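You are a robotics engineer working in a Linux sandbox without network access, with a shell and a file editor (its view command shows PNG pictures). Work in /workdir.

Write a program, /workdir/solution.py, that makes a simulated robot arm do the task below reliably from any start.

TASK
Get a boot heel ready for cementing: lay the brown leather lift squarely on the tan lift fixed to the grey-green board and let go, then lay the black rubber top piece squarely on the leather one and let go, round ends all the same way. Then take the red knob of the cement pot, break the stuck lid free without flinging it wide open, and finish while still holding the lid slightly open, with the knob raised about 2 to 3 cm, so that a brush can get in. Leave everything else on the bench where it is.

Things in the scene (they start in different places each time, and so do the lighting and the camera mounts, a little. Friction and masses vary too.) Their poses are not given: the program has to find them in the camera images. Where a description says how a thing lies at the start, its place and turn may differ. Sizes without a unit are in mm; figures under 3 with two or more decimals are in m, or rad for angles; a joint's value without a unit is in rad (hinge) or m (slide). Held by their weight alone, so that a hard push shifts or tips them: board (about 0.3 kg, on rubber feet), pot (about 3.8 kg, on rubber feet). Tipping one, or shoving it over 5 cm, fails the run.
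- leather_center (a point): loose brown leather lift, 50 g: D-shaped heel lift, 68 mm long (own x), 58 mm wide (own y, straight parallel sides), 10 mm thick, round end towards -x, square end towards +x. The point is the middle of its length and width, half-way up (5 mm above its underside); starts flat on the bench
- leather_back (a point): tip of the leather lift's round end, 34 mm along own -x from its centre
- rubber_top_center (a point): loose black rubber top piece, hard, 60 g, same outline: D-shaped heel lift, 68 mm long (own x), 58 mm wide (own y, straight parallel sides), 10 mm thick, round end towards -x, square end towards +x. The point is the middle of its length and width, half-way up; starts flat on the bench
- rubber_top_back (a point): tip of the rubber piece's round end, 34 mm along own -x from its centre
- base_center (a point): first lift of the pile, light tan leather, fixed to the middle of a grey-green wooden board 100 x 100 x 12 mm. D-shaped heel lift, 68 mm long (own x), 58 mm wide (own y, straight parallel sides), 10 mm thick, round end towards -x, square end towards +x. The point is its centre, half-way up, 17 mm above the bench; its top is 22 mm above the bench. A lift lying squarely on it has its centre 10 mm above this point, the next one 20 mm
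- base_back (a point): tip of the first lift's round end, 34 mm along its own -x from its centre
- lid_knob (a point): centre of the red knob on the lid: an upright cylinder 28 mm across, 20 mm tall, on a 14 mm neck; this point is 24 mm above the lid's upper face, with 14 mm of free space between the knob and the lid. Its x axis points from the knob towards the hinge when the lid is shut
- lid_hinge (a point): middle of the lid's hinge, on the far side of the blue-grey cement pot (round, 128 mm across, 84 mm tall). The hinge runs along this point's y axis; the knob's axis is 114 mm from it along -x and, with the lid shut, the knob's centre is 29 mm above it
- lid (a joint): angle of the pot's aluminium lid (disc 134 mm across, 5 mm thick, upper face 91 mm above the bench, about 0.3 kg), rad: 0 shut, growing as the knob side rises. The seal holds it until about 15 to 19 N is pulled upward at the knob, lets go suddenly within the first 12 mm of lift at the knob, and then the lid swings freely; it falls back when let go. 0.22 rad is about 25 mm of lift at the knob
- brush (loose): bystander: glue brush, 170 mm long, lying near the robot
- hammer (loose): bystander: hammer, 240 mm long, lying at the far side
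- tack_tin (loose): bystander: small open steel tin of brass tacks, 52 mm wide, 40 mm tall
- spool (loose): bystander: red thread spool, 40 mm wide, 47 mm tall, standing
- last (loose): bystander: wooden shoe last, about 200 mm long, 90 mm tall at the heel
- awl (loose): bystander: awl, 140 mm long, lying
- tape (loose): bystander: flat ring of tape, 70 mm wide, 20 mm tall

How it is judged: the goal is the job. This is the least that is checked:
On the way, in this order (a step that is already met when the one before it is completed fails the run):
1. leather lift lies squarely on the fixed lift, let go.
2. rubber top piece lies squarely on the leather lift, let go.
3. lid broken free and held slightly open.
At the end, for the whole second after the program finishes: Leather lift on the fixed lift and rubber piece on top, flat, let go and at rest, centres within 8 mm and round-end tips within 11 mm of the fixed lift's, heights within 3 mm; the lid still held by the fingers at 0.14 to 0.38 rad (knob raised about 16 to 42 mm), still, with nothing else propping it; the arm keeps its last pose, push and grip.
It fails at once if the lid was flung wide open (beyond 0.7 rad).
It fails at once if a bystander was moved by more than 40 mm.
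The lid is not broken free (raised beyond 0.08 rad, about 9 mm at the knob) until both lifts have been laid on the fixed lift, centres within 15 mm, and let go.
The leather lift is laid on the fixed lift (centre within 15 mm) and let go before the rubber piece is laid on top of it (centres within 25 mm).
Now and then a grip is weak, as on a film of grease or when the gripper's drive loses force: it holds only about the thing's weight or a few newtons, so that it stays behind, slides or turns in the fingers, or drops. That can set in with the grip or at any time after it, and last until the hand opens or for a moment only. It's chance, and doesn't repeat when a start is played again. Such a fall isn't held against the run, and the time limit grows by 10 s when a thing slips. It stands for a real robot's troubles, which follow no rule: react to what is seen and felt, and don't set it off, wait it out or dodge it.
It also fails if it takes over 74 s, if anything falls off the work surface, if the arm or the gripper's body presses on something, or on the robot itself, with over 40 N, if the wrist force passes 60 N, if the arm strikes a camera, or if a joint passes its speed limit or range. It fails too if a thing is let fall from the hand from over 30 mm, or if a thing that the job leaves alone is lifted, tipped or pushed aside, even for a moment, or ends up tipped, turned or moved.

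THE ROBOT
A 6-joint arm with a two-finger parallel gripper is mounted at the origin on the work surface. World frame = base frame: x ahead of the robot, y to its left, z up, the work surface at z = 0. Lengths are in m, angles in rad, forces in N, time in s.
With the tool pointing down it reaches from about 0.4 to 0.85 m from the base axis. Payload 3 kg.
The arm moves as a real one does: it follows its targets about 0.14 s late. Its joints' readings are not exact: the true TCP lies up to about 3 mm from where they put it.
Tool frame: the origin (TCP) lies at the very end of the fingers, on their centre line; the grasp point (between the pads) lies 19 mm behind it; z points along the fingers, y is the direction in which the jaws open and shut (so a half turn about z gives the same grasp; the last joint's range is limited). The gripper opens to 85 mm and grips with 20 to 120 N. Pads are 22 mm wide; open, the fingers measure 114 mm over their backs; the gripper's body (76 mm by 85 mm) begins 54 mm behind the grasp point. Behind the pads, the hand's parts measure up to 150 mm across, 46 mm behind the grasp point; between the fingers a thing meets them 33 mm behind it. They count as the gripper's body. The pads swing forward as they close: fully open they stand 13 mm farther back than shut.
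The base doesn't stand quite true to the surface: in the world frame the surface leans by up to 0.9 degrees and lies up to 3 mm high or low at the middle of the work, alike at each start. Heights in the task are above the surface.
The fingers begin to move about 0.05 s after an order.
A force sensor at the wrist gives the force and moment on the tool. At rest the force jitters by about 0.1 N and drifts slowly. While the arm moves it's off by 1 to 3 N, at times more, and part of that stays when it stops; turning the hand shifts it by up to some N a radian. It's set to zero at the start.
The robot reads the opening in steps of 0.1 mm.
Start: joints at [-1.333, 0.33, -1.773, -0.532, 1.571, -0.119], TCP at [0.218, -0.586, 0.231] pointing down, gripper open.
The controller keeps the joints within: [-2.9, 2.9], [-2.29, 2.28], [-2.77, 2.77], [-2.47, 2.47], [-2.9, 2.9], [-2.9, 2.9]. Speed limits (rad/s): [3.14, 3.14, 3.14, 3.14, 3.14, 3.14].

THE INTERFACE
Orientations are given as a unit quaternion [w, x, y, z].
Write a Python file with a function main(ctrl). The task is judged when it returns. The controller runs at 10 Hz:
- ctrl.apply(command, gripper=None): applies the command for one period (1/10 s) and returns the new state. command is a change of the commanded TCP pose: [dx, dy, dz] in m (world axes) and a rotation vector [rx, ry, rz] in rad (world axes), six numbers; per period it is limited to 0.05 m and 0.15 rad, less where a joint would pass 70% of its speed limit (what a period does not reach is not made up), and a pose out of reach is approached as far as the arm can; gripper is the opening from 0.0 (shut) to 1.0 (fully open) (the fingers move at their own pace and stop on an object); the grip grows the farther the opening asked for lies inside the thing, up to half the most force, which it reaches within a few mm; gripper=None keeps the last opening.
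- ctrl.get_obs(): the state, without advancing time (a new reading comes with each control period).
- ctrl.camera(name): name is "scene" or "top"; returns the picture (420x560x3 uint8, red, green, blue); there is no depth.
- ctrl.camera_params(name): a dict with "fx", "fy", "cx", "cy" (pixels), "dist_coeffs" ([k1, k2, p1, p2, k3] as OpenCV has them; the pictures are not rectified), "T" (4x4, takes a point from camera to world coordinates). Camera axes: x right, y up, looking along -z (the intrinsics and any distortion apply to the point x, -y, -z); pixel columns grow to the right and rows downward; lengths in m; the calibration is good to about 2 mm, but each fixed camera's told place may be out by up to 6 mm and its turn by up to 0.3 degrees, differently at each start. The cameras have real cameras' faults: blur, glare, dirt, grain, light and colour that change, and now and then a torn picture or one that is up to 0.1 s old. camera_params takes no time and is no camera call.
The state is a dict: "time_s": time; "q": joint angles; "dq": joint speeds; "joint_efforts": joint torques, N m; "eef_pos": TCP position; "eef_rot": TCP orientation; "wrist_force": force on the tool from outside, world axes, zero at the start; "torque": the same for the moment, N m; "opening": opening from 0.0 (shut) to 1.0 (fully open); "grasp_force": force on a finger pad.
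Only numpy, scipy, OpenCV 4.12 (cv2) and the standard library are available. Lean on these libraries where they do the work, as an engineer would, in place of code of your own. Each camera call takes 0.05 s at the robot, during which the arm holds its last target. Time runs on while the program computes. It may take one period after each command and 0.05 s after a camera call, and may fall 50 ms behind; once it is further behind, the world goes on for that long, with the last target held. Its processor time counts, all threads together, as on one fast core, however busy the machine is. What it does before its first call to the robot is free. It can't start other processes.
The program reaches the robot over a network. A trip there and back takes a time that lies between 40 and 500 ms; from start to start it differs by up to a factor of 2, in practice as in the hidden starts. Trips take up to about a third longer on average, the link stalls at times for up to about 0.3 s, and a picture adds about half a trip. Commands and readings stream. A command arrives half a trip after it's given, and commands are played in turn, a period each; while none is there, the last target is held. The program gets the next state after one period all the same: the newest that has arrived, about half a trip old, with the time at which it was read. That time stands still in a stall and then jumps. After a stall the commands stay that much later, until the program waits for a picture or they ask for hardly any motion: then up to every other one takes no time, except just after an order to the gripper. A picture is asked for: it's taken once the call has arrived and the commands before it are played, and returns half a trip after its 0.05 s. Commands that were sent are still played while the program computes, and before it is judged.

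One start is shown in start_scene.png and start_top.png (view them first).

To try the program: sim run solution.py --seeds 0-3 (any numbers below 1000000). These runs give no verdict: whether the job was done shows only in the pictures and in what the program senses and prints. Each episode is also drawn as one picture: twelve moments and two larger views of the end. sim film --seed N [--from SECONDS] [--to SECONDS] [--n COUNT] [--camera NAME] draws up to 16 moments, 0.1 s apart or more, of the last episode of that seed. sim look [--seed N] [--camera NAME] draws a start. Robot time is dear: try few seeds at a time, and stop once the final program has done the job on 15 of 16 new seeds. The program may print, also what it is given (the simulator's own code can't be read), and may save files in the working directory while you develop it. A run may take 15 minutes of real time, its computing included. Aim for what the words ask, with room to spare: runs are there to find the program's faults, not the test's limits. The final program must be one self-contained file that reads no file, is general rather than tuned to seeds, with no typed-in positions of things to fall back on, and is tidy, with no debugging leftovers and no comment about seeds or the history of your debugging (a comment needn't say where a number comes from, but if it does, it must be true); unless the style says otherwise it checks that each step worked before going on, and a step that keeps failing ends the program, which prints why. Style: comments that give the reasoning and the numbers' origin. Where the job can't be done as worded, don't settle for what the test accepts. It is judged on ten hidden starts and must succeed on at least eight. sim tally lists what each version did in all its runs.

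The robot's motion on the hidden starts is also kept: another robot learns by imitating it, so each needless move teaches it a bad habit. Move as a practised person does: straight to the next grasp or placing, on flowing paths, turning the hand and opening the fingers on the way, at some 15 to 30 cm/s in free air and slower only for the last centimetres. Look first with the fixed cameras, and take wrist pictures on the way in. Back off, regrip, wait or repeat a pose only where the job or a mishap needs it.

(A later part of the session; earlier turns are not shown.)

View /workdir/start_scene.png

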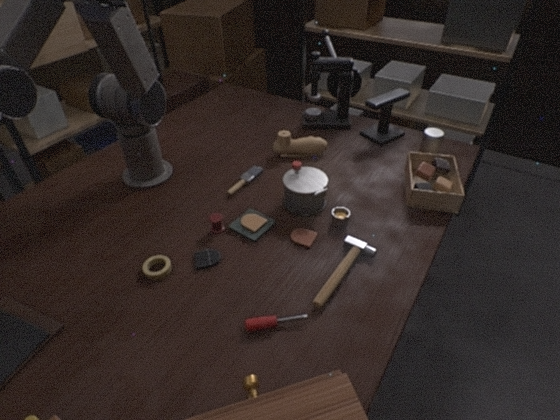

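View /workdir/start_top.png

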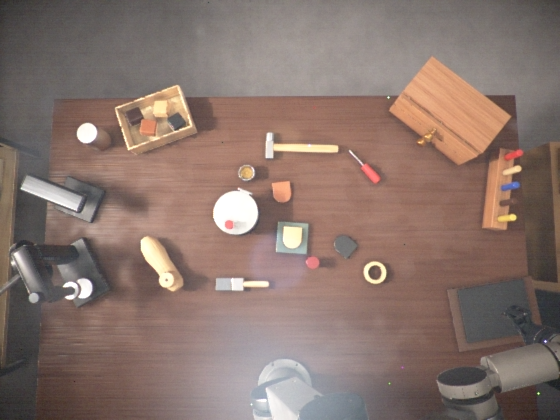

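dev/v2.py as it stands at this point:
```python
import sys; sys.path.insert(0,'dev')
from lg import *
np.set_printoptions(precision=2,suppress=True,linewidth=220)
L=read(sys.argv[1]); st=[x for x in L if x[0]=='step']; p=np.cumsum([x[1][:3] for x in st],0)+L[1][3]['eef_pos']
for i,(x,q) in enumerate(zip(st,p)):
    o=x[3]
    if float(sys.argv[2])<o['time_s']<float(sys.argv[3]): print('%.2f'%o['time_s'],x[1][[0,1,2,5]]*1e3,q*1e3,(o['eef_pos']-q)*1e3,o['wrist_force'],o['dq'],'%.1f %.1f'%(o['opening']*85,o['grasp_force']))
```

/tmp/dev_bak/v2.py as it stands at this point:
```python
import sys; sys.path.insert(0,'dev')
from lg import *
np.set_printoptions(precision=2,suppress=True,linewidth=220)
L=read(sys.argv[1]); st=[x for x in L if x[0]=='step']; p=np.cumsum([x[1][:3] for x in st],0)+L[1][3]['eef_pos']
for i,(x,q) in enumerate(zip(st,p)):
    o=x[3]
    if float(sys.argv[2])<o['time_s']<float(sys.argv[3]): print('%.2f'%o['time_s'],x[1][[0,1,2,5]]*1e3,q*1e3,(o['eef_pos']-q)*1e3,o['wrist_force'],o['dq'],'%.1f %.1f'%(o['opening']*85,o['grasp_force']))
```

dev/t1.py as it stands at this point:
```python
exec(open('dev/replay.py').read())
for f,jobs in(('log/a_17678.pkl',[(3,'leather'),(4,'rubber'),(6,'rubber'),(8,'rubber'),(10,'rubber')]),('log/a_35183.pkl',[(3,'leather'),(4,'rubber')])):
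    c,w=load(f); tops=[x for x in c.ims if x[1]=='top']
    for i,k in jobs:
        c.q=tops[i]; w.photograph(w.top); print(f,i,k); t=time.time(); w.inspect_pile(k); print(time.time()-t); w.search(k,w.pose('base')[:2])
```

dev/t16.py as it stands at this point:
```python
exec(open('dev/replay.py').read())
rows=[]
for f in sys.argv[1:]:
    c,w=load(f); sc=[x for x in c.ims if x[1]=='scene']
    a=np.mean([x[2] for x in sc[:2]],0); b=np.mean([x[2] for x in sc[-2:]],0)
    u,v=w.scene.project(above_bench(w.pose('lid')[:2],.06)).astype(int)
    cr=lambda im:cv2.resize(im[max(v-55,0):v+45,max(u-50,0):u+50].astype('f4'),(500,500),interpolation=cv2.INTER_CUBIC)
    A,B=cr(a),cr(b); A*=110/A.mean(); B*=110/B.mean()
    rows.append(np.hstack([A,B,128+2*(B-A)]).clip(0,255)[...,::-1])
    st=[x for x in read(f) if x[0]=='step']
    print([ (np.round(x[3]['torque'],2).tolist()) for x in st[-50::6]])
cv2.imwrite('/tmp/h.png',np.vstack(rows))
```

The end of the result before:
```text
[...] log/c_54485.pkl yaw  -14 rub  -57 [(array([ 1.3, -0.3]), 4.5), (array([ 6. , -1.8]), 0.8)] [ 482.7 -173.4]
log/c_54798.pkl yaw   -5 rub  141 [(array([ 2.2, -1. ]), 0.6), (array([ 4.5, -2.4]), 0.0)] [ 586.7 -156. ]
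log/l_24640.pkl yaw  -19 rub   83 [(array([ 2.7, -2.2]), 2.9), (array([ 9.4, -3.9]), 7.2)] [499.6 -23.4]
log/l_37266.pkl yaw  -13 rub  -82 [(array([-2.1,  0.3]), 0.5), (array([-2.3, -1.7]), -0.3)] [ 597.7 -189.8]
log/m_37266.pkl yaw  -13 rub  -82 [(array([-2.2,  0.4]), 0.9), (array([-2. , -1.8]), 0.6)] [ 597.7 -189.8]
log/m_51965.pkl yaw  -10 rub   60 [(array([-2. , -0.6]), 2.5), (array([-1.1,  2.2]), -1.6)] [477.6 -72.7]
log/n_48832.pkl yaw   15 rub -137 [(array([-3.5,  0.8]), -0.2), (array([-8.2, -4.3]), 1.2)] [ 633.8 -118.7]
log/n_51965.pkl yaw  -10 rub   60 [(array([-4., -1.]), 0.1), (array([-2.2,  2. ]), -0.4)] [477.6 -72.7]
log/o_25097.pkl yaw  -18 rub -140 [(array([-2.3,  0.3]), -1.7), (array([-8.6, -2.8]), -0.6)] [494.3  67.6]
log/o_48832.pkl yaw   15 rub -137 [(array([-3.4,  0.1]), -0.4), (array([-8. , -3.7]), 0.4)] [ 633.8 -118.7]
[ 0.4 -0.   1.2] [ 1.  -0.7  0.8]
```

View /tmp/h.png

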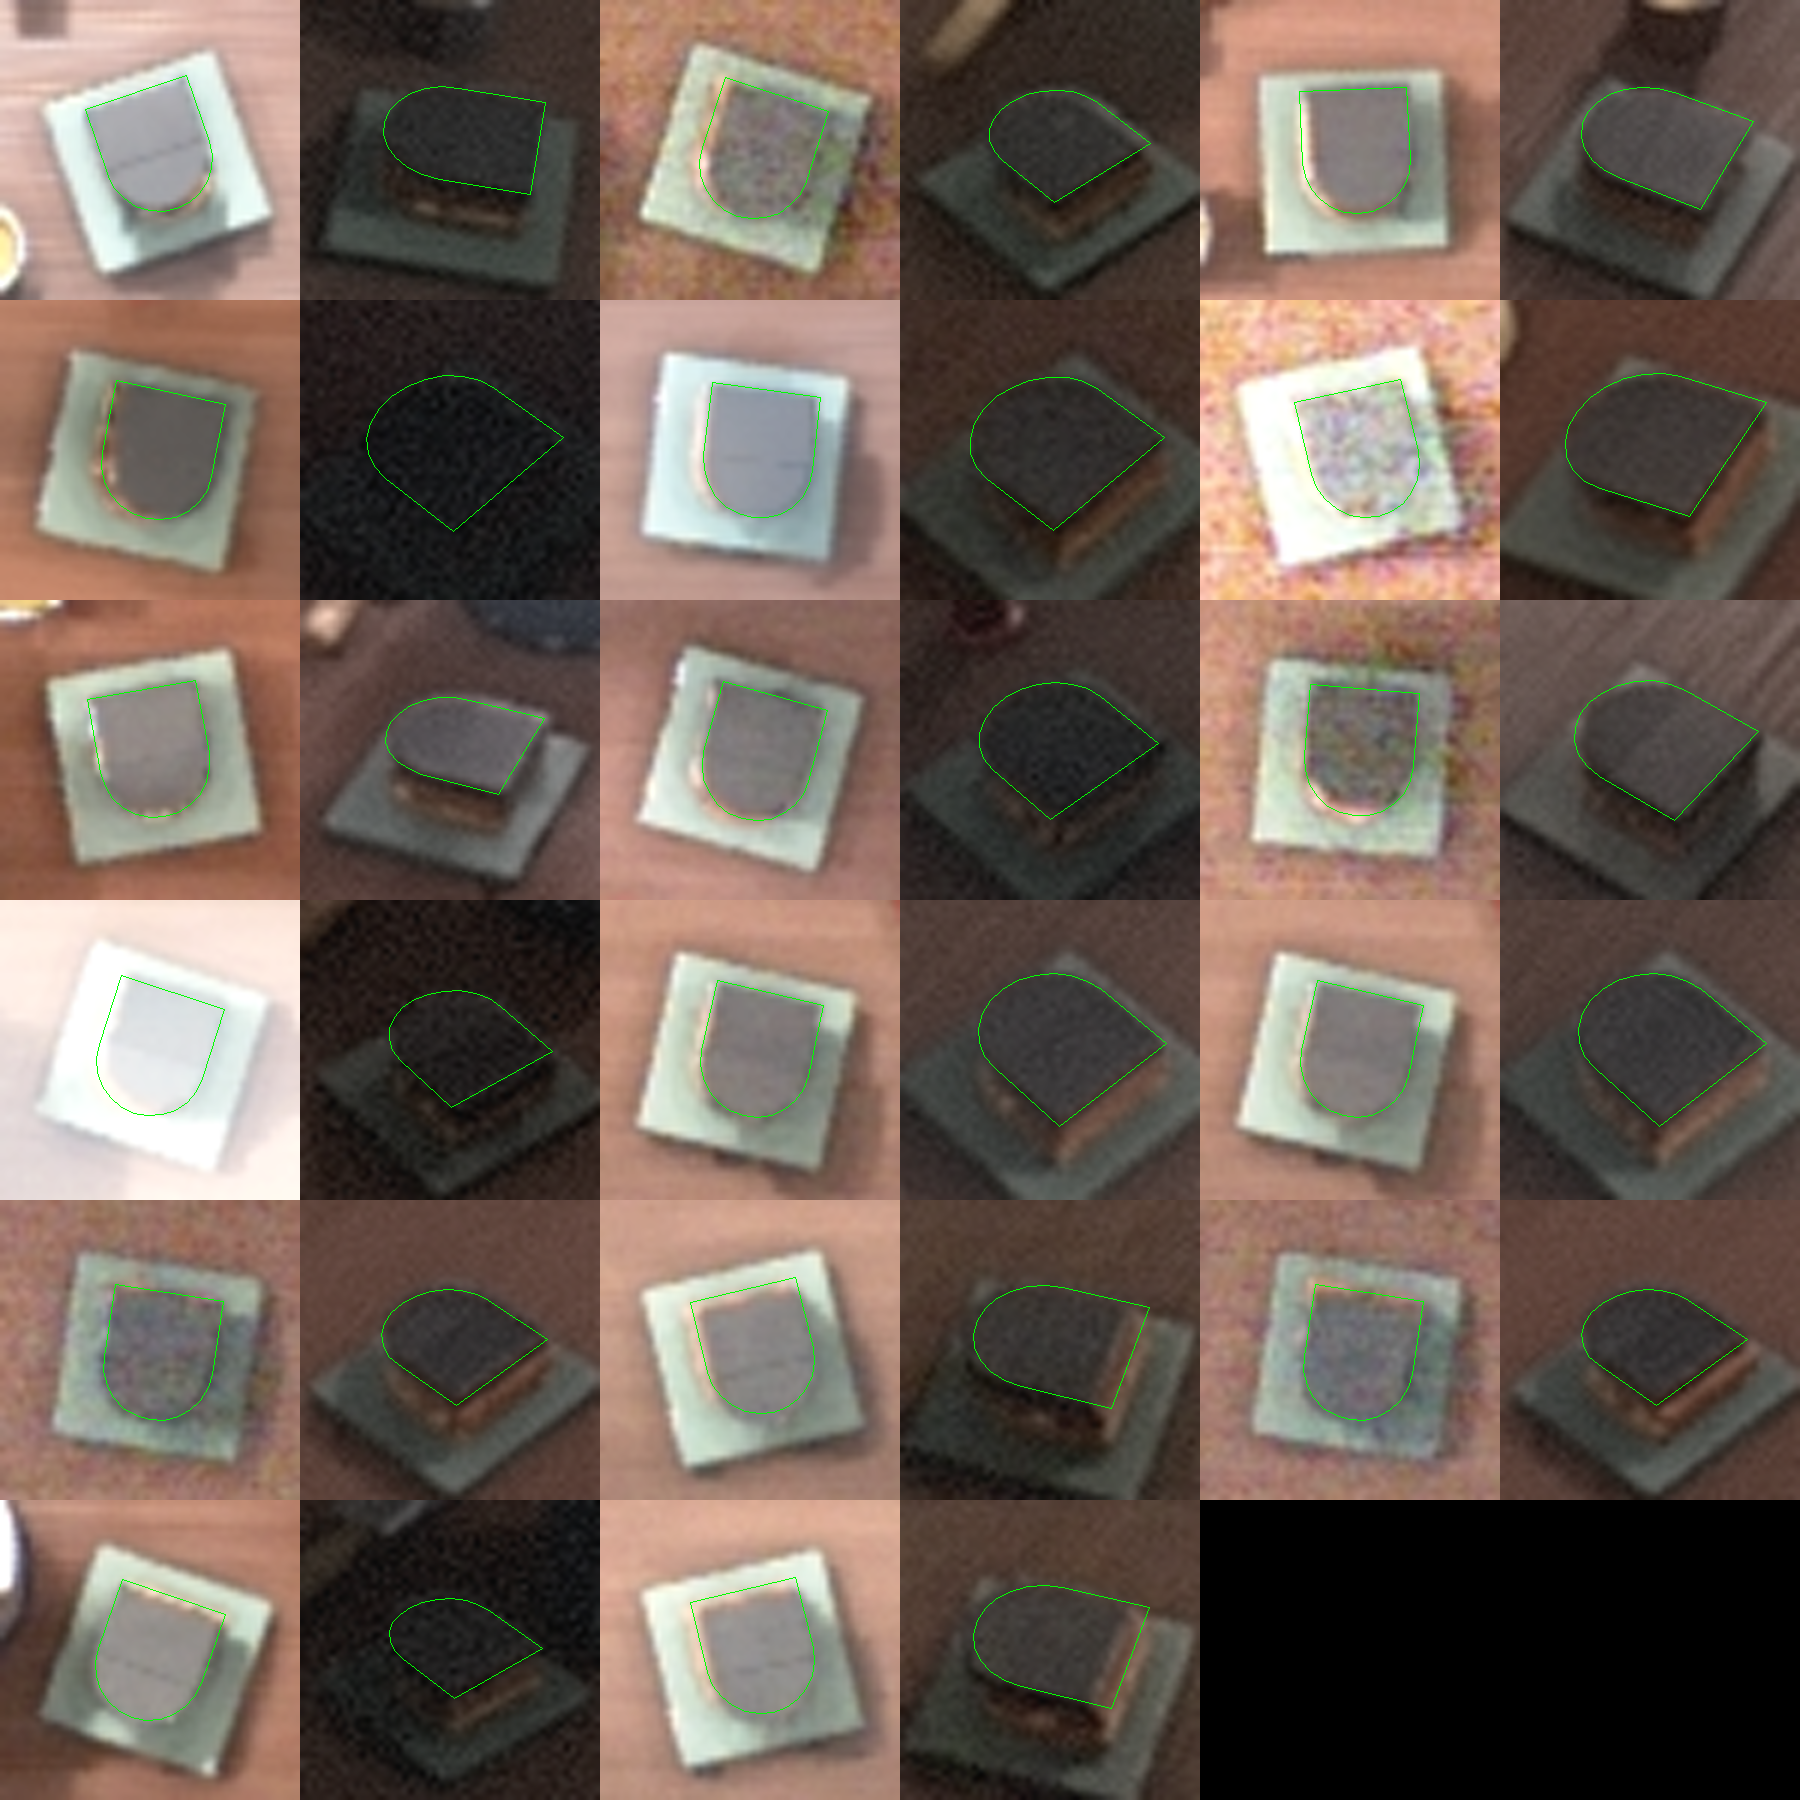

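```bash
cd /workdir && cat > dev/t19.py <<'EOF'
exec(open('dev/replay.py').read())
rows=[]
for f in 'b_17678 b_29107 b_42137 c_14474 c_27631 c_28044 c_49631 c_54485 c_54798 l_37266 m_51965 n_51965 o_25097 o_48832'.split():
    c,w=load('log/%s.pkl'%f); tops=[x for x in c.ims if x[1]=='top'][2:]; ims=[]; G=[]; dbg=lambda *a:G.append(a[1:]) if a[0]=='cap' else 0
    tops=[q for q in tops if q[3]['eef_pos'][2]<.142][:3]
    for q in tops:
        c.q=q; w.caps=[]; w.calibrate(); r=w.sight_wrist()
        e=w.caps[-1] if w.caps else None; w.caps=[]; w.calibrate()
        P=wrist_patches(q[3],0); u,v=w.top.project(P[-1].mean(0)).astype(int)
        im=cv2.remap(q[2],*w.top.undistortion,cv2.INTER_CUBIC)
        im=cv2.resize(im[v-25:v+25,u-25:u+25],None,fx=6,fy=6,interpolation=cv2.INTER_CUBIC)
        if e:
            for p in (w.top.project(P[-1])+e[0]-w.top.project(e[1])): cv2.circle(im,tuple(int(t) for t in (p-[u-25,v-25]+.5)*6),1,(255,0,0),-1)
        cv2.putText(im,f+' %.1f %.1f'%tuple(G[-1][0]),(3,14),0,.5,(0,0,255)); ims.append(im[...,::-1])
    print(f,*['%s %.2f @%s'%(g[0],g[1],np.round(q[3]['eef_pos'][:2]*1e3)) for g,q in zip(G,tops)])
    rows.append(np.hstack(ims))
cv2.imwrite('/tmp/h.png',np.vstack([np.hstack(rows[i:i+2]) for i in range(0,14,2)]))
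EOF
OMP_NUM_THREADS=1 python3 dev/t19.py; cat dev/capcal.py | head -60
```

View /tmp/h.png

```text
b_17678 [-0.6  2.9] 1.03 @[ 575. -130.] [0.9 0.9] 0.94 @[525.  79.]
b_29107 [ 3.3 -0.8] 0.78 @[ 566. -162.] [ 3.4 -1.3] 0.79 @[ 354. -244.] [1.6 0.3] 0.83 @[437. 199.]
b_42137 [-0.4 -3.2] 1.06 @[ 513. -299.] [ 0.6 -1.6] 0.53 @[472.  85.] [ 0.5 -0.9] 0.74 @[458. 363.]
c_14474 [-3.1 -0.9] 0.85 @[540.  -9.] [-0.8 -1.8] 0.69 @[458. -66.] [-2.9 -1.8] 1.78 @[510. 168.]
c_27631 [ 0.3 -3. ] 0.65 @[526. -20.] [-0.3 -2.2] 1.37 @[ 638. -129.] [ 1.1 -4.7] 1.06 @[502. 240.]
c_28044 [1.5 2.1] 0.49 @[ 522. -147.] [4.7 0.7] 0.68 @[566.  -7.] [ 4.9 -2.3] 0.55 @[460. 243.]
c_49631 [ 2.8 -5.2] 1.08 @[ 369. -269.] [ 4.2 -4.3] 1.21 @[ 626. -128.] [ 3.8 -3.2] 1.46 @[416. 211.]
c_54485 [ 2.2 -2.4] 1.09 @[626. -54.] [ 1.8 -3.6] 0.89 @[480.  40.] [ 1.7 -2.4] 0.91 @[543. 219.]
c_54798 [-1.7 -2.5] 0.45 @[446. -13.] [-1.9 -1.7] 0.58 @[607. -22.] [-3.5 -1.1] 0.96 @[493. 246.]
l_37266 [ 1.8 -2.1] 0.98 @[677.  -8.] [ 4.6 -1.6] 0.71 @[551. 107.] [ 3.1 -3.3] 1.37 @[547. 266.]
m_51965 [ 1.5 -2.1] 1.18 @[ 598. -202.] [ 0.  -1.4] 0.46 @[593. 104.] [3.6 1.3] 0.82 @[447. 347.]
n_51965 [ 2.8 -3.6] 0.92 @[ 598. -202.] [ 0.5 -0.3] 0.52 @[592. 106.] [3.2 1.2] 0.76 @[447. 347.]
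o_25097 [ 2.5 -2.2] 0.54 @[513. -88.] [ 2.3 -0.7] 1.56 @[ 623. -111.] [ 1.  -0.5] 1.22 @[497. 190.]
o_48832 [-1.6  1.3] 1.14 @[ 540. -265.] [-0.1  6.1] 0.86 @[599.  66.] [-2.8  1.5] 0.68 @[506. 252.]
import sys,glob,time,pickle; sys.path.insert(0,'dev')
from lg import *
np.set_printoptions(precision=1,suppress=True,linewidth=200)
def dbg(*a): pass
exec(open('dev/part_vision.py').read()+open('dev/part_world.py').read())
for f in sys.argv[1:]:
    L=read(f); c=Camera('top',L[0][1]['top']); A=[];b=[]
    for x in [x for x in L if x[0]=='im' and x[1]=='top'][2:]:
        c.develop([x[2]]); o=x[3]; P=o['eef_pos']-Rotation.from_quat(o['eef_rot'],scalar_first=True).apply([0,0,CAP_ABOVE_TCP])
        px=find_wrist_cap(c,P)
        if px is None: print('none'); continue
        r=np.linalg.solve(c.projection,[*px,1]); Q=c.position+r*(P[2]-c.position[2])/r[2]; e=(Q-P)[:2]; s=r[:2]/-r[2]
        A+=[[1,0,s[0],-s[1]],[0,1,s[1],s[0]]]; b+=list(e)
    A=np.array(A);b=np.array(b)*1e3; x=np.linalg.lstsq(A,b)[0]; print(f,len(b)//2,'shift, dh, roll',x,'res',(b-A@x).std().round(2))
Traceback (most recent call last):
  File "/workdir/dev/t19.py", line 17, in <module>
    cv2.imwrite('/tmp/h.png',np.vstack([np.hstack(rows[i:i+2]) for i in range(0,14,2)]))
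                             ~~~~~~~~~^^^^^^^^^^^^^^^^^^^^^^^^^^^^^^^^^^^^^^^^^^^^^^^^^
ValueError: all the input array dimensions except for the concatenation axis must match exactly, but along dimension 1, the array at index 0 has size 1500 and the array at index 1 has size 1800
```

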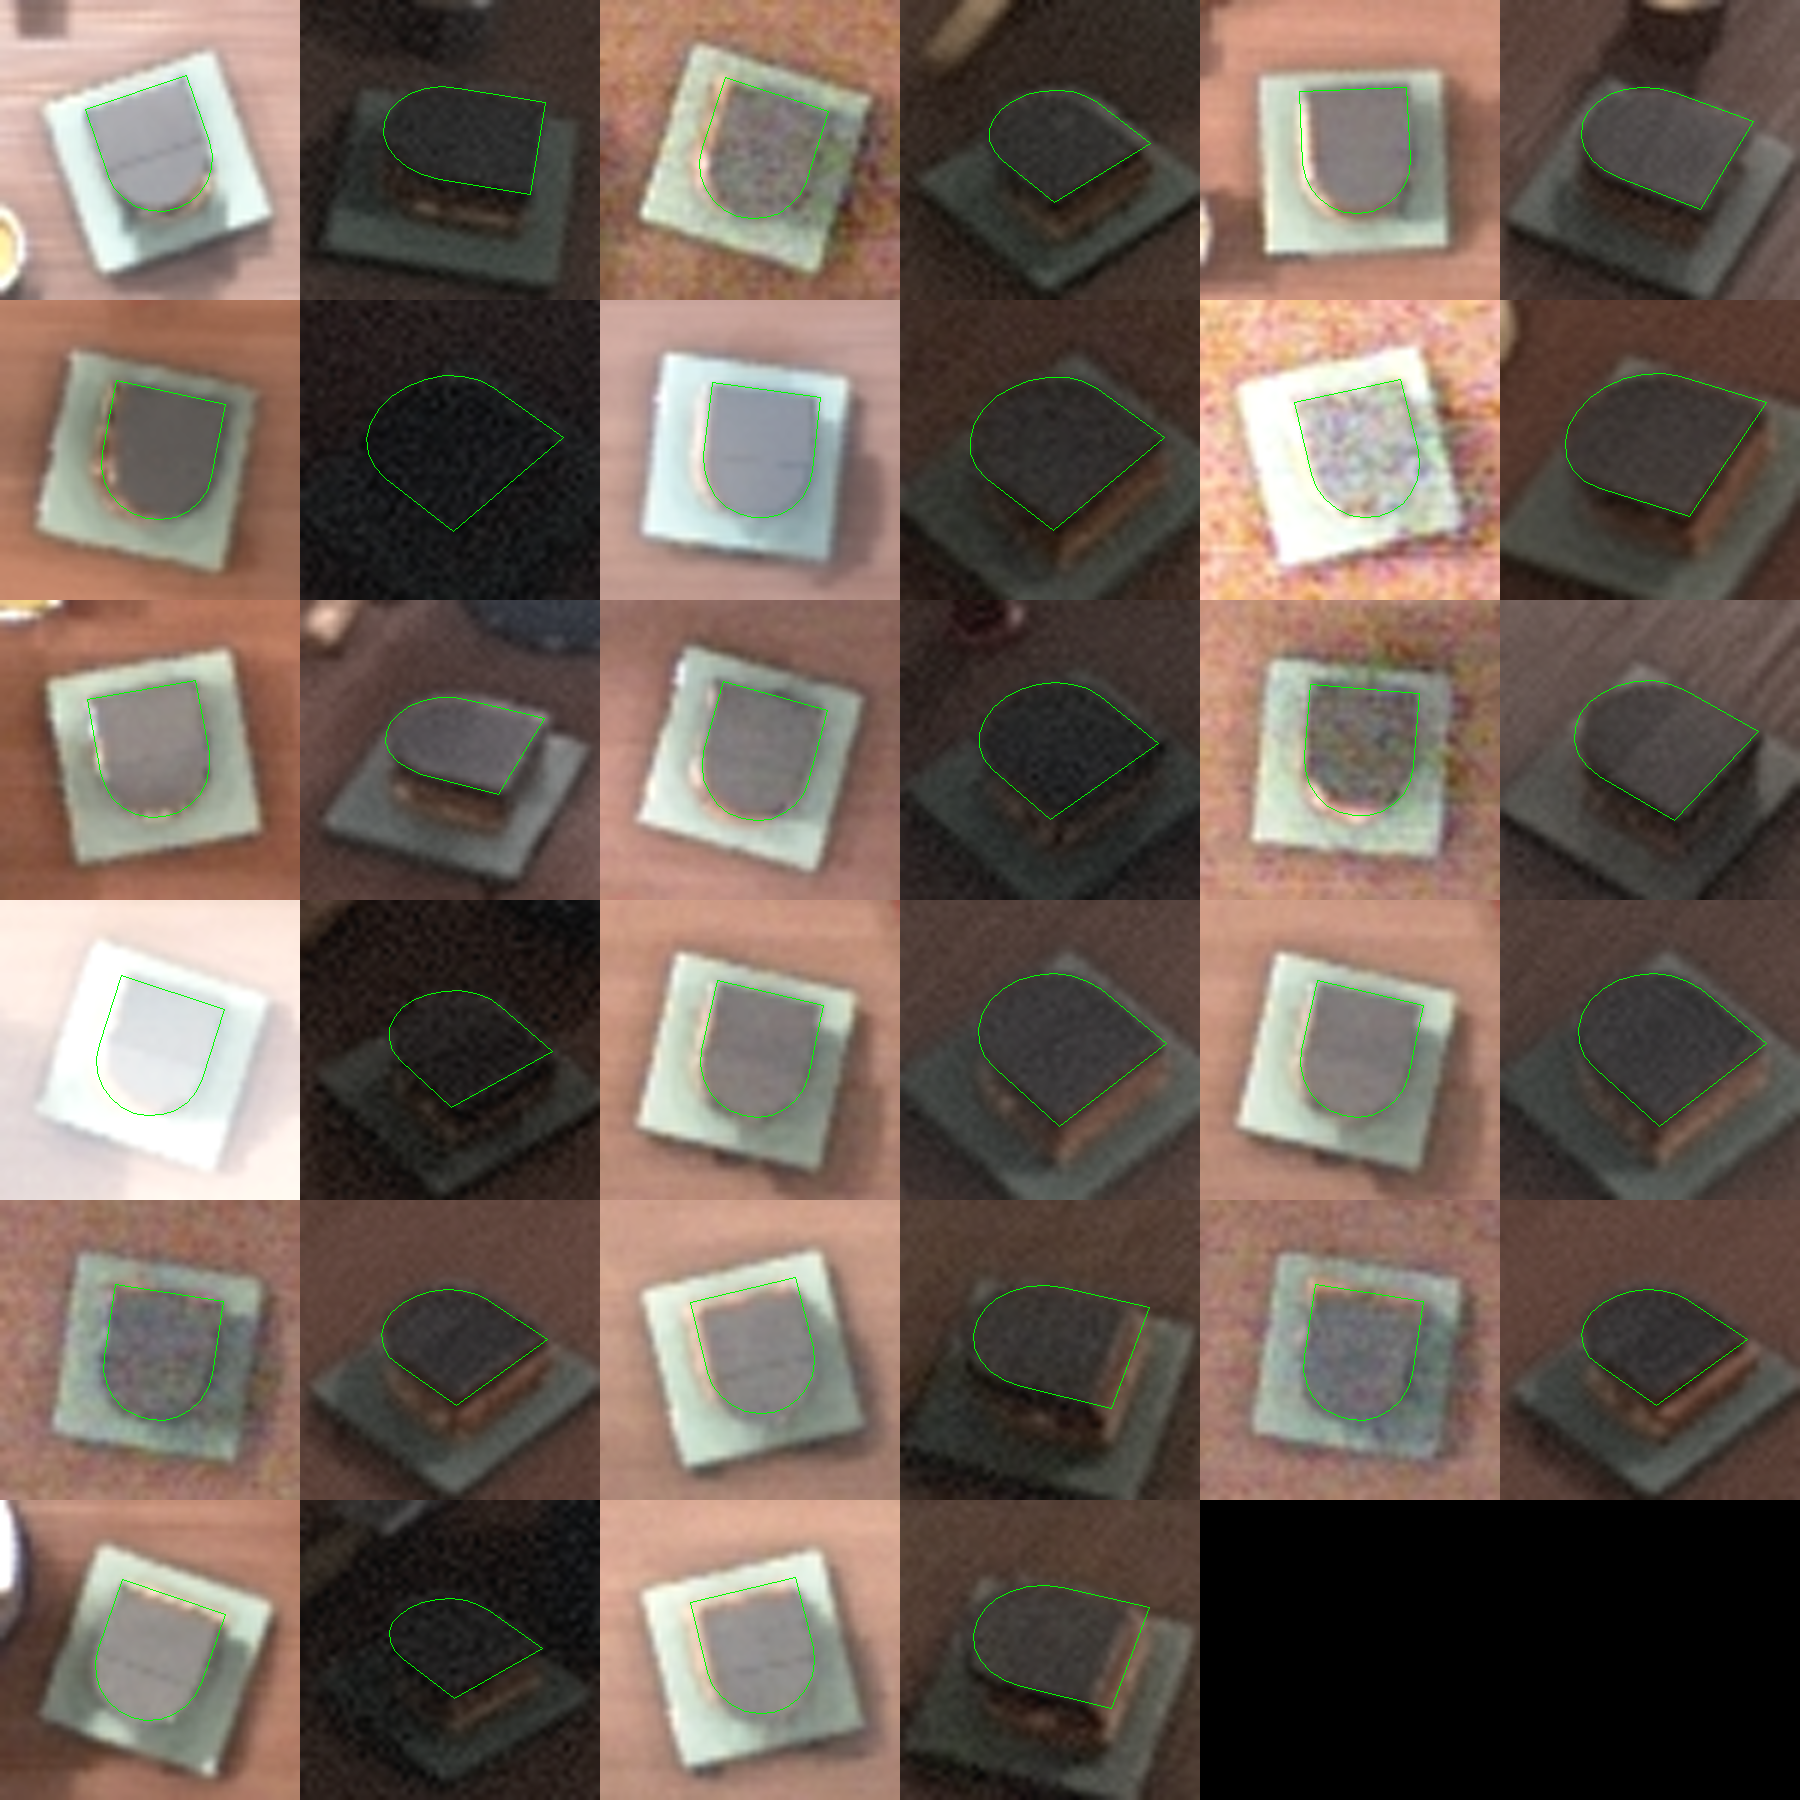

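```bash
cd /workdir && sed -i 's/rows.append(np.hstack(ims))/rows.append(np.hstack((ims+[ims[0]*0])[:3]))/' dev/t19.py && OMP_NUM_THREADS=1 python3 dev/t19.py >/dev/null; python3 dev/v2.py log/o_48832.pkl 11 17.6
```

View /tmp/h.png

```text
11.05 [-2.08  8.77 -9.15 23.23] [598.94  63.78  60.17] [  8.24 -32.19  12.89] [0.82 1.36 1.27] [ 0.34  0.   -0.15 -0.16 -0.   -0.21] 76.0 0.0
11.15 [ -0.52   2.19 -11.44   5.81] [598.42  65.97  48.73] [  5.6  -16.59  23.47] [-0.17  0.41  2.17] [ 0.23  0.07 -0.1  -0.28 -0.   -0.16] 76.0 0.0
11.26 [ 0.    0.   -9.15  0.  ] [598.42  65.97  39.58] [ 3.28 -5.57 24.83] [0.03 0.89 0.18] [ 0.11  0.26 -0.06 -0.3  -0.   -0.07] 76.0 0.0
11.35 [ 0.    0.   -4.58  0.  ] [598.42  65.97  35.  ] [ 1.63 -1.86 18.91] [0.33 0.35 0.47] [ 0.04  0.28 -0.02 -0.29 -0.   -0.03] 76.0 0.0
11.45 [ 0.    0.   -1.14  0.  ] [598.42  65.97  33.86] [ 0.7  -0.73 10.21] [-0.34  0.44 -0.22] [ 0.01  0.21 -0.01 -0.2  -0.   -0.01] 76.0 0.0
11.55 [0. 0. 0. 0.] [598.42  65.97  33.86] [ 0.26 -0.48  4.21] [-0.49 -0.03 -0.33] [ 0.   0.1 -0.  -0.1 -0.  -0. ] 76.0 0.0
11.96 [-0.14 -0.82 -1.46  0.  ] [598.28  65.15  32.4 ] [0.27 0.54 2.18] [-0.04  0.29 -0.25] [ 0.  0.  0. -0. -0. -0.] 76.0 0.0
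12.06 [-0.29 -1.64 -4.38  0.  ] [597.99  63.52  28.02] [0.57 2.16 6.13] [-0.05  0.21 -0.17] [ 0.    0.02  0.   -0.03  0.   -0.01] 76.0 0.0
12.17 [-0.14 -0.82 -5.84  0.  ] [597.85  62.7   22.18] [0.56 3.01 9.84] [-0.15  0.59  0.12] [-0.    0.09 -0.02 -0.09  0.   -0.02] 76.0 0.0
12.26 [ 0.    0.   -5.84  0.  ] [597.85  62.7   16.34] [-0.13  2.97 11.55] [-0.06  0.77  0.1 ] [-0.    0.13 -0.   -0.13  0.   -0.02] 76.0 0.0
12.37 [ 0.    0.   -5.84  0.  ] [597.85  62.7   10.5 ] [-0.68  2.99 11.32] [0.15 0.47 0.39] [-0.    0.16  0.   -0.15 -0.   -0.01] 76.0 0.0
12.47 [ 0.    0.   -5.84  0.  ] [597.85  62.7    4.66] [-1.5   2.91 10.89] [-0.01  0.36  0.03] [-0.02  0.16  0.   -0.15 -0.   -0.  ] 76.0 0.0
12.57 [ 0.    0.   -4.38  0.  ] [597.85  62.7    0.28] [-2.41  1.79  8.8 ] [0.62 0.17 0.13] [-0.02  0.17  0.   -0.14 -0.   -0.  ] 76.0 0.0
12.66 [ 0.    0.   -1.46  0.  ] [597.85  62.7   -1.18] [-3.33  0.99  4.74] [-0.38 -0.05 -0.03] [-0.01  0.14  0.01 -0.12  0.   -0.  ] 76.0 0.0
12.77 [0. 0. 0. 0.] [597.85  62.7   -1.18] [-2.31  0.37  1.28] [0.24 0.67 0.13] [-0.01  0.07  0.03 -0.06  0.   -0.  ] 76.0 0.0
12.87 [0. 0. 0. 0.] [597.85  62.7   -1.18] [-1.39  0.01  0.25] [ 0.01  0.67 -0.07] [-0.    0.03  0.02 -0.02  0.    0.  ] 76.0 0.0
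12.97 [0. 0. 0. 0.] [597.85  62.7   -1.18] [-0.81 -0.12  0.18] [-0.4   0.52  0.05] [-0.    0.01  0.01 -0.01  0.    0.  ] 64.4 0.0
13.07 [0. 0. 0. 0.] [597.85  62.7   -1.18] [-0.16 -0.22  0.67] [-13.51   0.58  19.45] [-0.   -0.   -0.01 -0.    0.   -0.  ] 56.0 45.8
13.16 [0.   0.   1.59 0.  ] [597.85  62.7    0.41] [-0.14 -0.21 -0.89] [-14.56   0.46  20.58] [-0. -0. -0.  0. -0. -0.] 55.9 45.7
13.26 [0.   0.   6.35 0.  ] [597.85  62.7    6.76] [-0.13 -0.22 -7.24] [-14.56   0.5   20.64] [ 0. -0.  0. -0.  0.  0.] 55.9 45.7
13.37 [ 0.   0.  12.7  0. ] [597.85  62.7   19.46] [  0.26  -0.25 -18.91] [ 0.18  0.76 -1.45] [-0.   -0.09 -0.    0.06  0.    0.  ] 55.9 45.5
13.46 [ 0.    0.   17.47  0.  ] [597.85  62.7   36.93] [  1.    -0.23 -29.84] [-0.03 -0.52 -1.66] [ 0.   -0.29 -0.    0.28  0.    0.  ] 55.1 63.3
13.57 [ 0.19 -0.8  17.47 11.64] [598.04  61.89  54.4 ] [  3.16   0.51 -31.68] [ 0.31 -0.23 -1.49] [ 0.   -0.43  0.    0.38  0.   -0.  ] 55.1 63.3
13.66 [ 0.76 -3.22 12.7  46.56] [598.8   58.68  67.11] [  3.08   3.71 -29.17] [-0.04  0.42 -1.15] [-0.   -0.46 -0.01  0.45  0.   -0.08] 55.1 63.3
13.77 [ 1.53 -6.43  6.35 93.12] [600.33  52.24  73.46] [  1.79   8.53 -18.64] [-0.65  0.62 -0.15] [-0.04 -0.38  0.    0.39  0.   -0.38] 55.1 63.3
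13.87 [  2.1   -8.85   1.59 128.03] [602.43  43.4   75.05] [-0.78 13.65 -9.63] [-0.4 -0.8 -0.1] [-0.08 -0.23 -0.    0.27 -0.   -0.78] 55.1 63.3
13.96 [  2.29  -9.65   0.   139.67] [604.72  33.75  75.05] [-3.67 17.95 -5.06] [ 0.64  0.6  -0.44] [-0.12 -0.1  -0.    0.15  0.   -1.14] 55.1 63.3
14.07 [  2.29  -9.65   0.   139.67] [607.01  24.1   75.05] [-5.17 18.95 -3.21] [ 0.68  1.74 -0.71] [-0.15 -0.01  0.05  0.07  0.   -1.42] 55.1 63.3
14.16 [  2.29  -9.65   0.   139.67] [609.3   14.45  75.05] [-5.41 20.18 -2.23] [ 0.37 -0.48 -1.03] [-0.15  0.    0.06  0.05  0.   -1.5 ] 55.1 63.3
14.26 [  2.29  -9.65   0.   139.67] [611.59   4.8   75.05] [-5.02 20.24 -0.71] [ 0.87  1.02 -0.54] [-0.16  0.    0.07  0.04 -0.   -1.53] 55.1 63.3
14.37 [  2.29  -9.65   0.   139.67] [613.88  -4.85  75.05] [-4.21 19.39  1.27] [ 0.39  0.76 -1.17] [-0.16  0.    0.07  0.04  0.   -1.54] 55.1 63.3
14.47 [  2.29  -9.65   0.   139.67] [616.17 -14.5   75.05] [-3.55 19.32  3.21] [-0.92  0.21 -0.13] [-0.15  0.02  0.08  0.04  0.   -1.54] 55.1 63.3
14.57 [  2.29  -9.65   0.   139.67] [618.47 -24.15  75.05] [-3.5  19.31  3.46] [-0.87 -0.78 -1.55] [-0.15  0.04  0.08  0.05  0.   -1.54] 55.1 63.3
14.67 [  2.29  -9.65   0.   139.67] [620.76 -33.8   75.05] [-3.48 19.28  3.53] [-0.69 -0.23 -0.76] [-0.15  0.04  0.09  0.05 -0.   -1.54] 55.1 63.3
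14.77 [  2.29  -9.65   0.   139.67] [623.05 -43.45  75.05] [-3.5  19.26  3.54] [-0.35 -0.28 -0.91] [-0.15  0.04  0.1   0.06 -0.   -1.54] 55.1 63.3
14.86 [  2.29  -9.65   0.   139.67] [625.34 -53.1   75.05] [-3.68 20.07  3.54] [ 0.46 -0.   -0.67] [-0.15  0.04  0.1   0.06  0.   -1.54] 55.1 63.3
14.97 [  2.29  -9.65   0.   139.67] [627.63 -62.75  75.05] [-3.5  19.25  3.53] [-0.98  0.68 -0.67] [-0.15  0.05  0.11  0.06  0.   -1.54] 55.1 63.3
15.07 [  2.29  -9.65   0.   139.67] [629.92 -72.4   75.05] [-3.51 19.23  3.53] [ 0.44 -0.23 -0.25] [-0.14  0.05  0.11  0.06 -0.   -1.53] 55.1 63.3
15.17 [  2.29  -9.65   0.   139.67] [632.21 -82.05  75.05] [-3.49 19.22  3.57] [-0.38 -0.25 -0.5 ] [-0.14  0.05  0.12  0.07  0.   -1.53] 55.1 63.3
15.27 [  2.29  -9.65   0.   139.67] [634.5  -91.7   75.05] [-3.51 19.2   3.57] [-0.27  0.47 -0.71] [-0.14  0.06  0.12  0.07 -0.   -1.53] 55.1 63.3
15.36 [  2.29  -9.65   0.   139.67] [ 636.79 -101.35   75.05] [-3.7  19.99  3.55] [-0.34  0.41 -0.96] [-0.14  0.06  0.13  0.07  0.   -1.53] 55.1 63.3
15.47 [  2.1   -8.85  -1.57 128.03] [ 638.89 -110.2    73.47] [-3.33 18.36  5.15] [-0.54 -0.38 -0.25] [-0.14  0.06  0.14  0.07 -0.   -1.53] 55.1 63.3
15.55 [ 1.53 -6.43 -6.29 93.12] [ 640.42 -116.63   67.18] [-2.94 16.89 11.19] [ 0.12 -1.03 -0.35] [-0.13  0.08  0.13  0.05 -0.   -1.46] 55.1 63.3
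15.66 [  0.76  -3.22 -11.01  46.56] [ 641.19 -119.85   56.17] [-1.58 10.81 19.82] [0.25 1.07 0.22] [-0.11  0.14  0.11 -0.   -0.   -1.2 ] 55.1 63.3
15.76 [  0.19  -0.8  -11.01  11.64] [ 641.38 -120.65   45.16] [-2.04  5.73 22.86] [-0.56  1.36 -1.24] [-0.07  0.23  0.06 -0.11  0.   -0.78] 55.1 63.3
15.86 [ 0.    0.   -6.29  0.  ] [ 641.38 -120.65   38.87] [-1.28  2.07 19.61] [ 0.67  0.04 -0.79] [-0.03  0.26  0.03 -0.23 -0.   -0.38] 55.1 63.3
15.97 [ 0.    0.   -1.57  0.  ] [ 641.38 -120.65   37.3 ] [-0.85  0.46 10.8 ] [-0.31  0.61 -1.08] [-0.01  0.21  0.02 -0.2   0.   -0.12] 55.1 63.3
16.07 [ 0.   0.  -1.3  0. ] [ 641.38 -120.65   36.  ] [-0.56  0.06  5.77] [-0.2   0.1  -0.98] [-0.    0.11  0.01 -0.1   0.   -0.03] 55.1 63.3
16.16 [ 0.   0.  -1.3  0. ] [ 641.38 -120.65   34.7 ] [-0.31 -0.07  4.21] [ 0.03  0.05 -0.73] [ 0.    0.06  0.01 -0.06 -0.   -0.01] 55.1 63.3
16.26 [ 0.   0.  -1.3  0. ] [ 641.38 -120.65   33.4 ] [-0.12 -0.15  3.68] [-0.16  0.   -0.71] [-0.    0.04  0.   -0.04 -0.   -0.  ] 55.1 63.3
16.36 [ 0.   0.  -1.3  0. ] [ 641.38 -120.65   32.1 ] [-0.04 -0.16  3.48] [ 0.23  0.24 -0.92] [-0.    0.04  0.   -0.03  0.   -0.  ] 55.1 63.3
16.47 [ 0.   0.  -1.3  0. ] [ 641.38 -120.65   30.8 ] [-0.03 -0.2   3.26] [ 0.19 -0.09 -0.64] [ 0.    0.03  0.   -0.03  0.    0.  ] 55.1 63.3
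16.57 [ 0.   0.  -0.5  0. ] [ 641.38 -120.65   30.3 ] [-0.02 -0.24  2.41] [ 0.08  0.43 -0.72] [-0.    0.03  0.   -0.03 -0.   -0.  ] 55.1 63.3
16.66 [ 0.   0.  -0.5  0. ] [ 641.38 -120.65   29.8 ] [-0.04 -0.22  1.87] [ 0.28  0.39 -0.89] [-0.    0.02  0.   -0.02  0.    0.  ] 55.1 63.3
16.77 [ 0.   0.  -0.5  0. ] [ 641.38 -120.65   29.3 ] [-0.01 -0.29  1.63] [ 0.16  0.27 -0.52] [ 0.    0.01  0.   -0.01  0.   -0.  ] 55.1 63.3
16.86 [ 0.   0.  -0.5  0. ] [ 641.38 -120.65   28.8 ] [ 0.01 -0.23  1.63] [-0.09  0.1   0.18] [-0.    0.01  0.   -0.01 -0.   -0.  ] 55.1 63.4
16.96 [ 0.   0.  -0.5  0. ] [ 641.38 -120.65   28.3 ] [ 0.13 -0.27  1.81] [-3.15  1.2   5.29] [ 0.    0.01  0.   -0.01 -0.   -0.  ] 55.1 63.8
17.06 [0. 0. 0. 0.] [ 641.38 -120.65   28.3 ] [ 0.36 -0.37  1.69] [-5.38  2.35  9.88] [-0.    0.01  0.   -0.02  0.   -0.  ] 55.1 64.3
17.17 [0. 0. 0. 0.] [ 641.38 -120.65   28.3 ] [ 0.23 -0.34  0.98] [0.1  0.19 0.09] [ 0.    0.01  0.   -0.    0.   -0.  ] 65.6 0.0
17.26 [0.   0.   1.62 0.  ] [ 641.38 -120.65   29.92] [ 0.11 -0.28 -0.95] [0.17 0.35 0.13] [ 0.  0.  0.  0.  0. -0.] 75.8 0.0
17.37 [0.   0.   6.49 0.  ] [ 641.38 -120.65   36.4 ] [ 0.1  -0.29 -7.46] [0.22 0.25 0.03] [-0.  0. -0.  0.  0.  0.] 76.0 0.0
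17.46 [ 0.    0.   12.97  0.  ] [ 641.38 -120.65   49.38] [  0.19  -0.31 -20.12] [ 0.04  0.3  -1.56] [ 0.   -0.05  0.01  0.01 -0.   -0.  ] 76.0 0.0
17.57 [ 0.    0.   17.84  0.  ] [ 641.38 -120.65   67.21] [  0.31  -0.36 -30.71] [ 0.05 -0.46 -0.59] [-0.   -0.26  0.    0.26  0.    0.  ] 76.0 0.0
```

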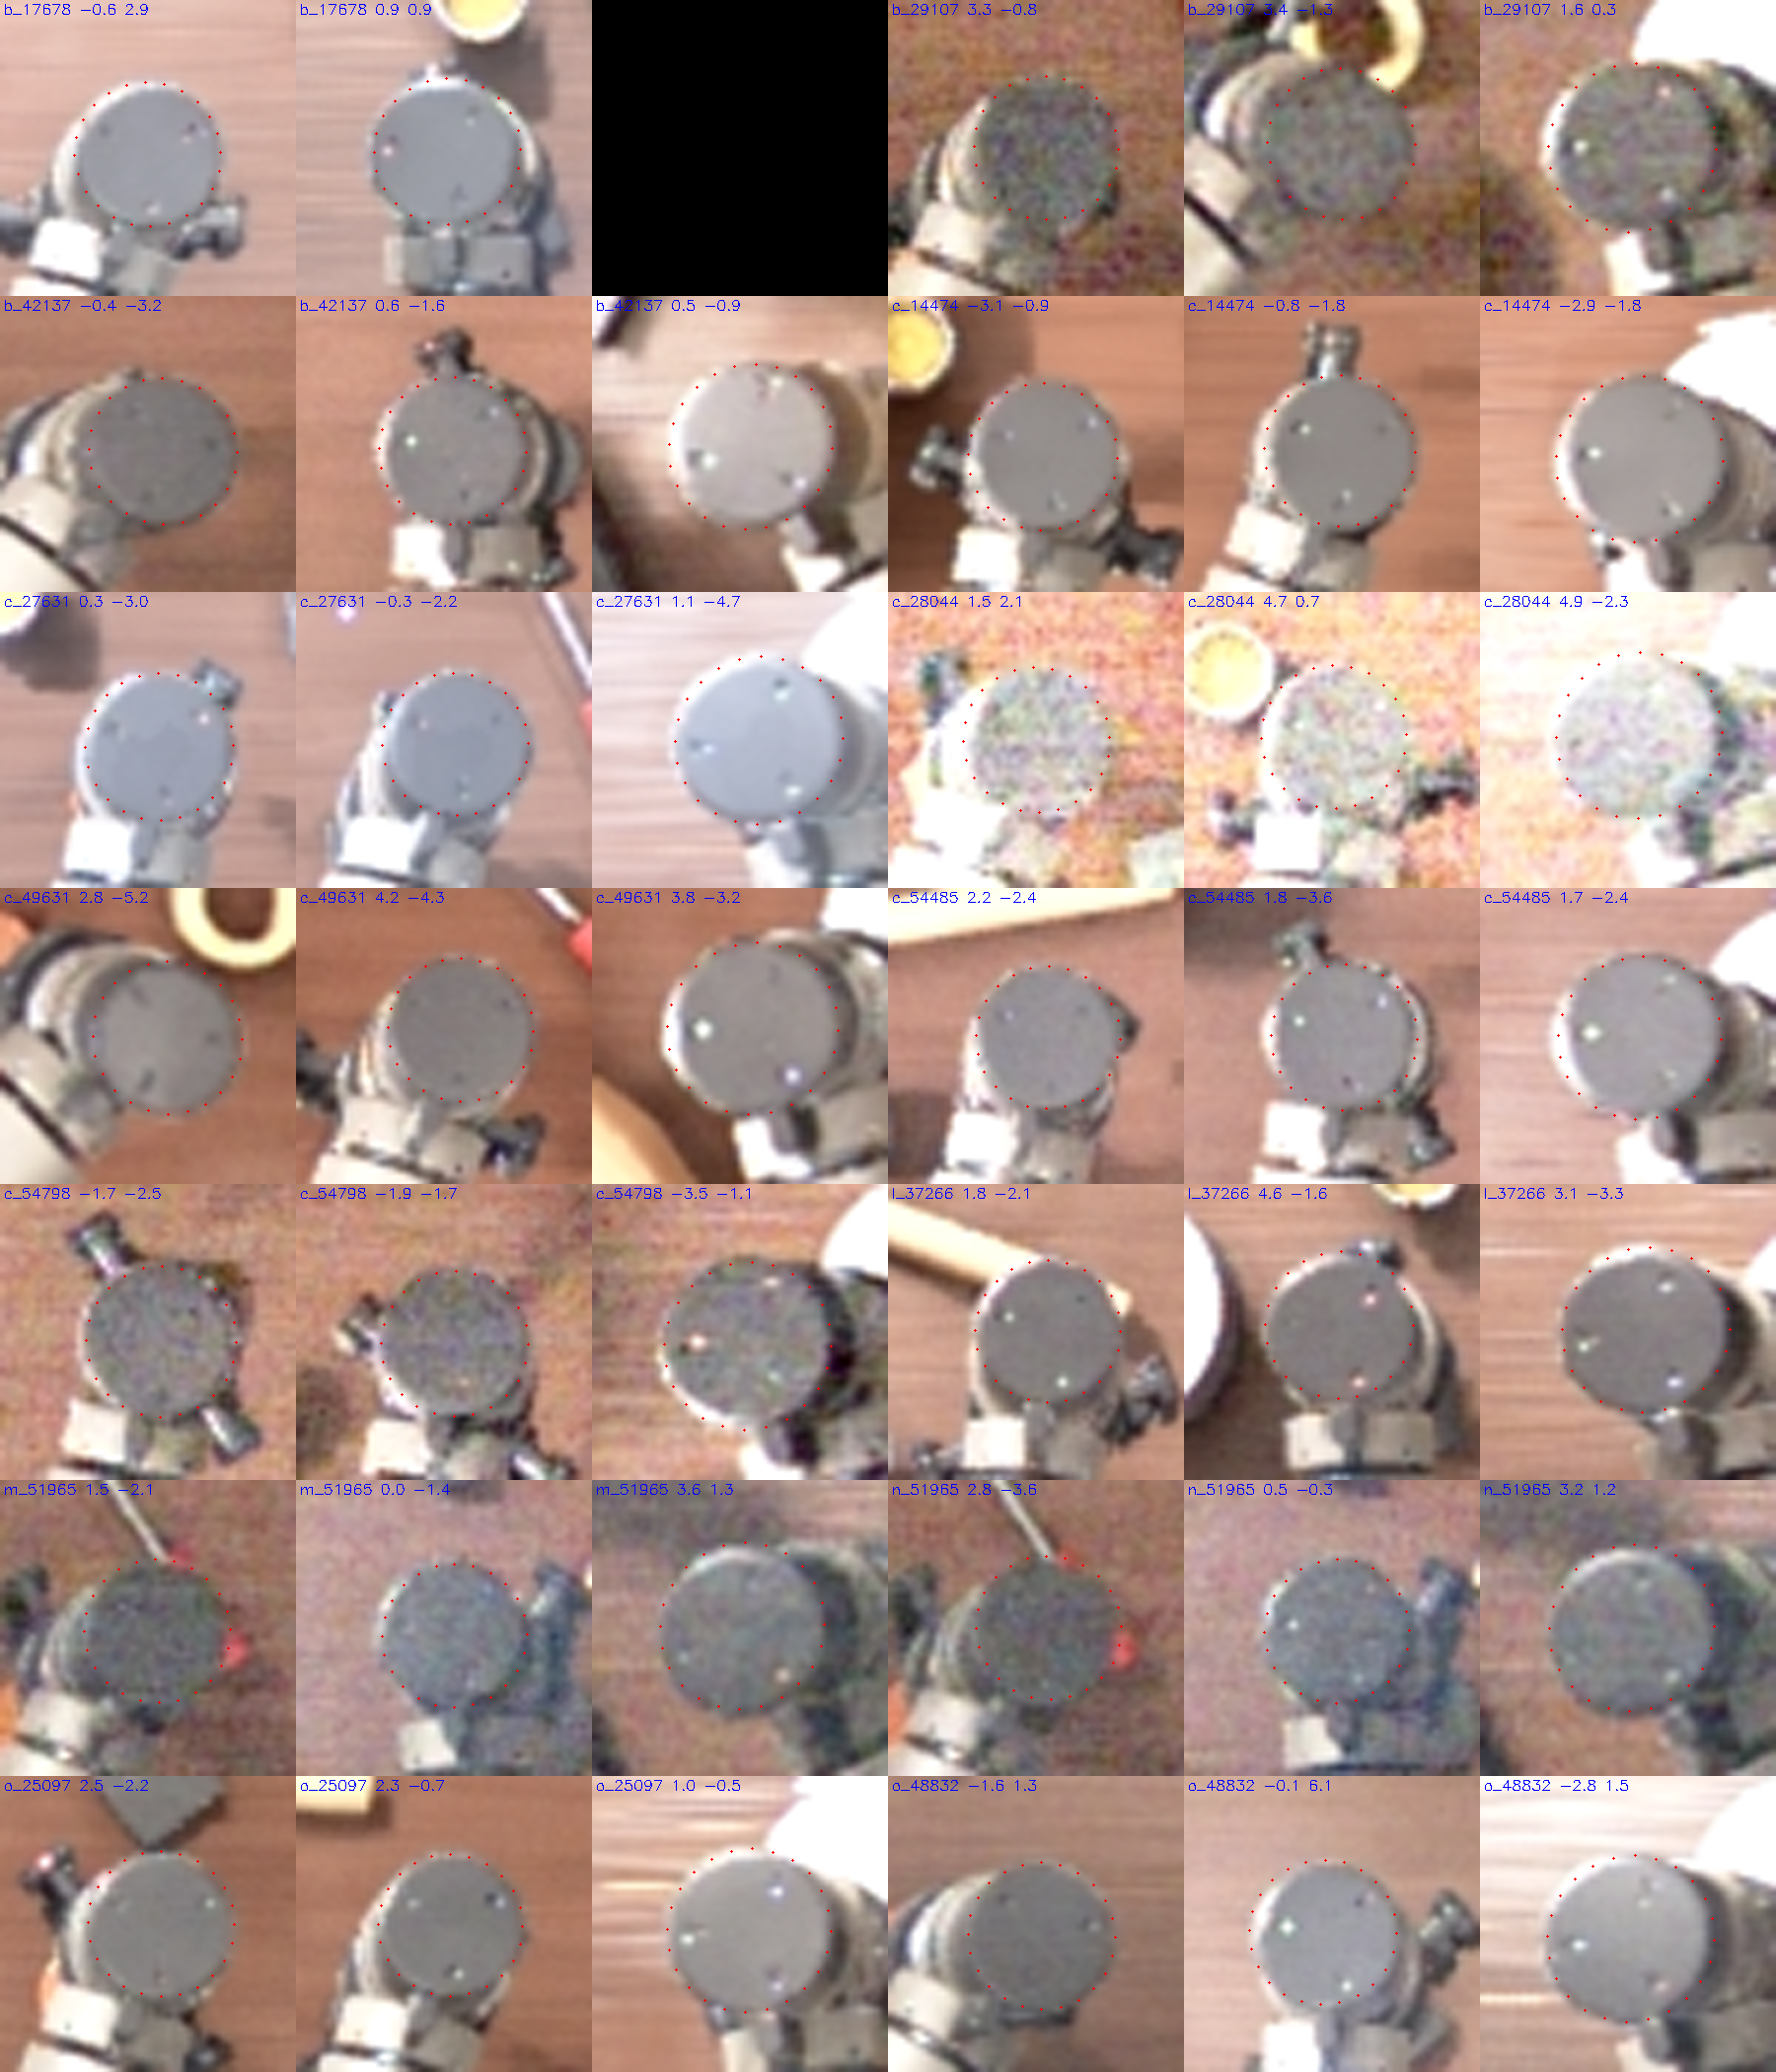

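```bash
cd /workdir && sim film --seed 14 --from 27 --n 1 --camera scene; sim film --seed 14 --from 27 --n 1 --camera top; ls -t pics | head -3; python3 -c "
import cv2,glob,os
for f in sorted(glob.glob('pics/*'),key=os.path.getmtime)[-2:]: print(f,cv2.imread(f).shape)"
```

```text
picture: /workdir/pics/part_1_14.png
picture: /workdir/pics/part_2_14.png
part_2_14.png
part_1_14.png
film_93_15.png
pics/part_1_14.png (450, 1200, 3)
pics/part_2_14.png (450, 1200, 3)
```

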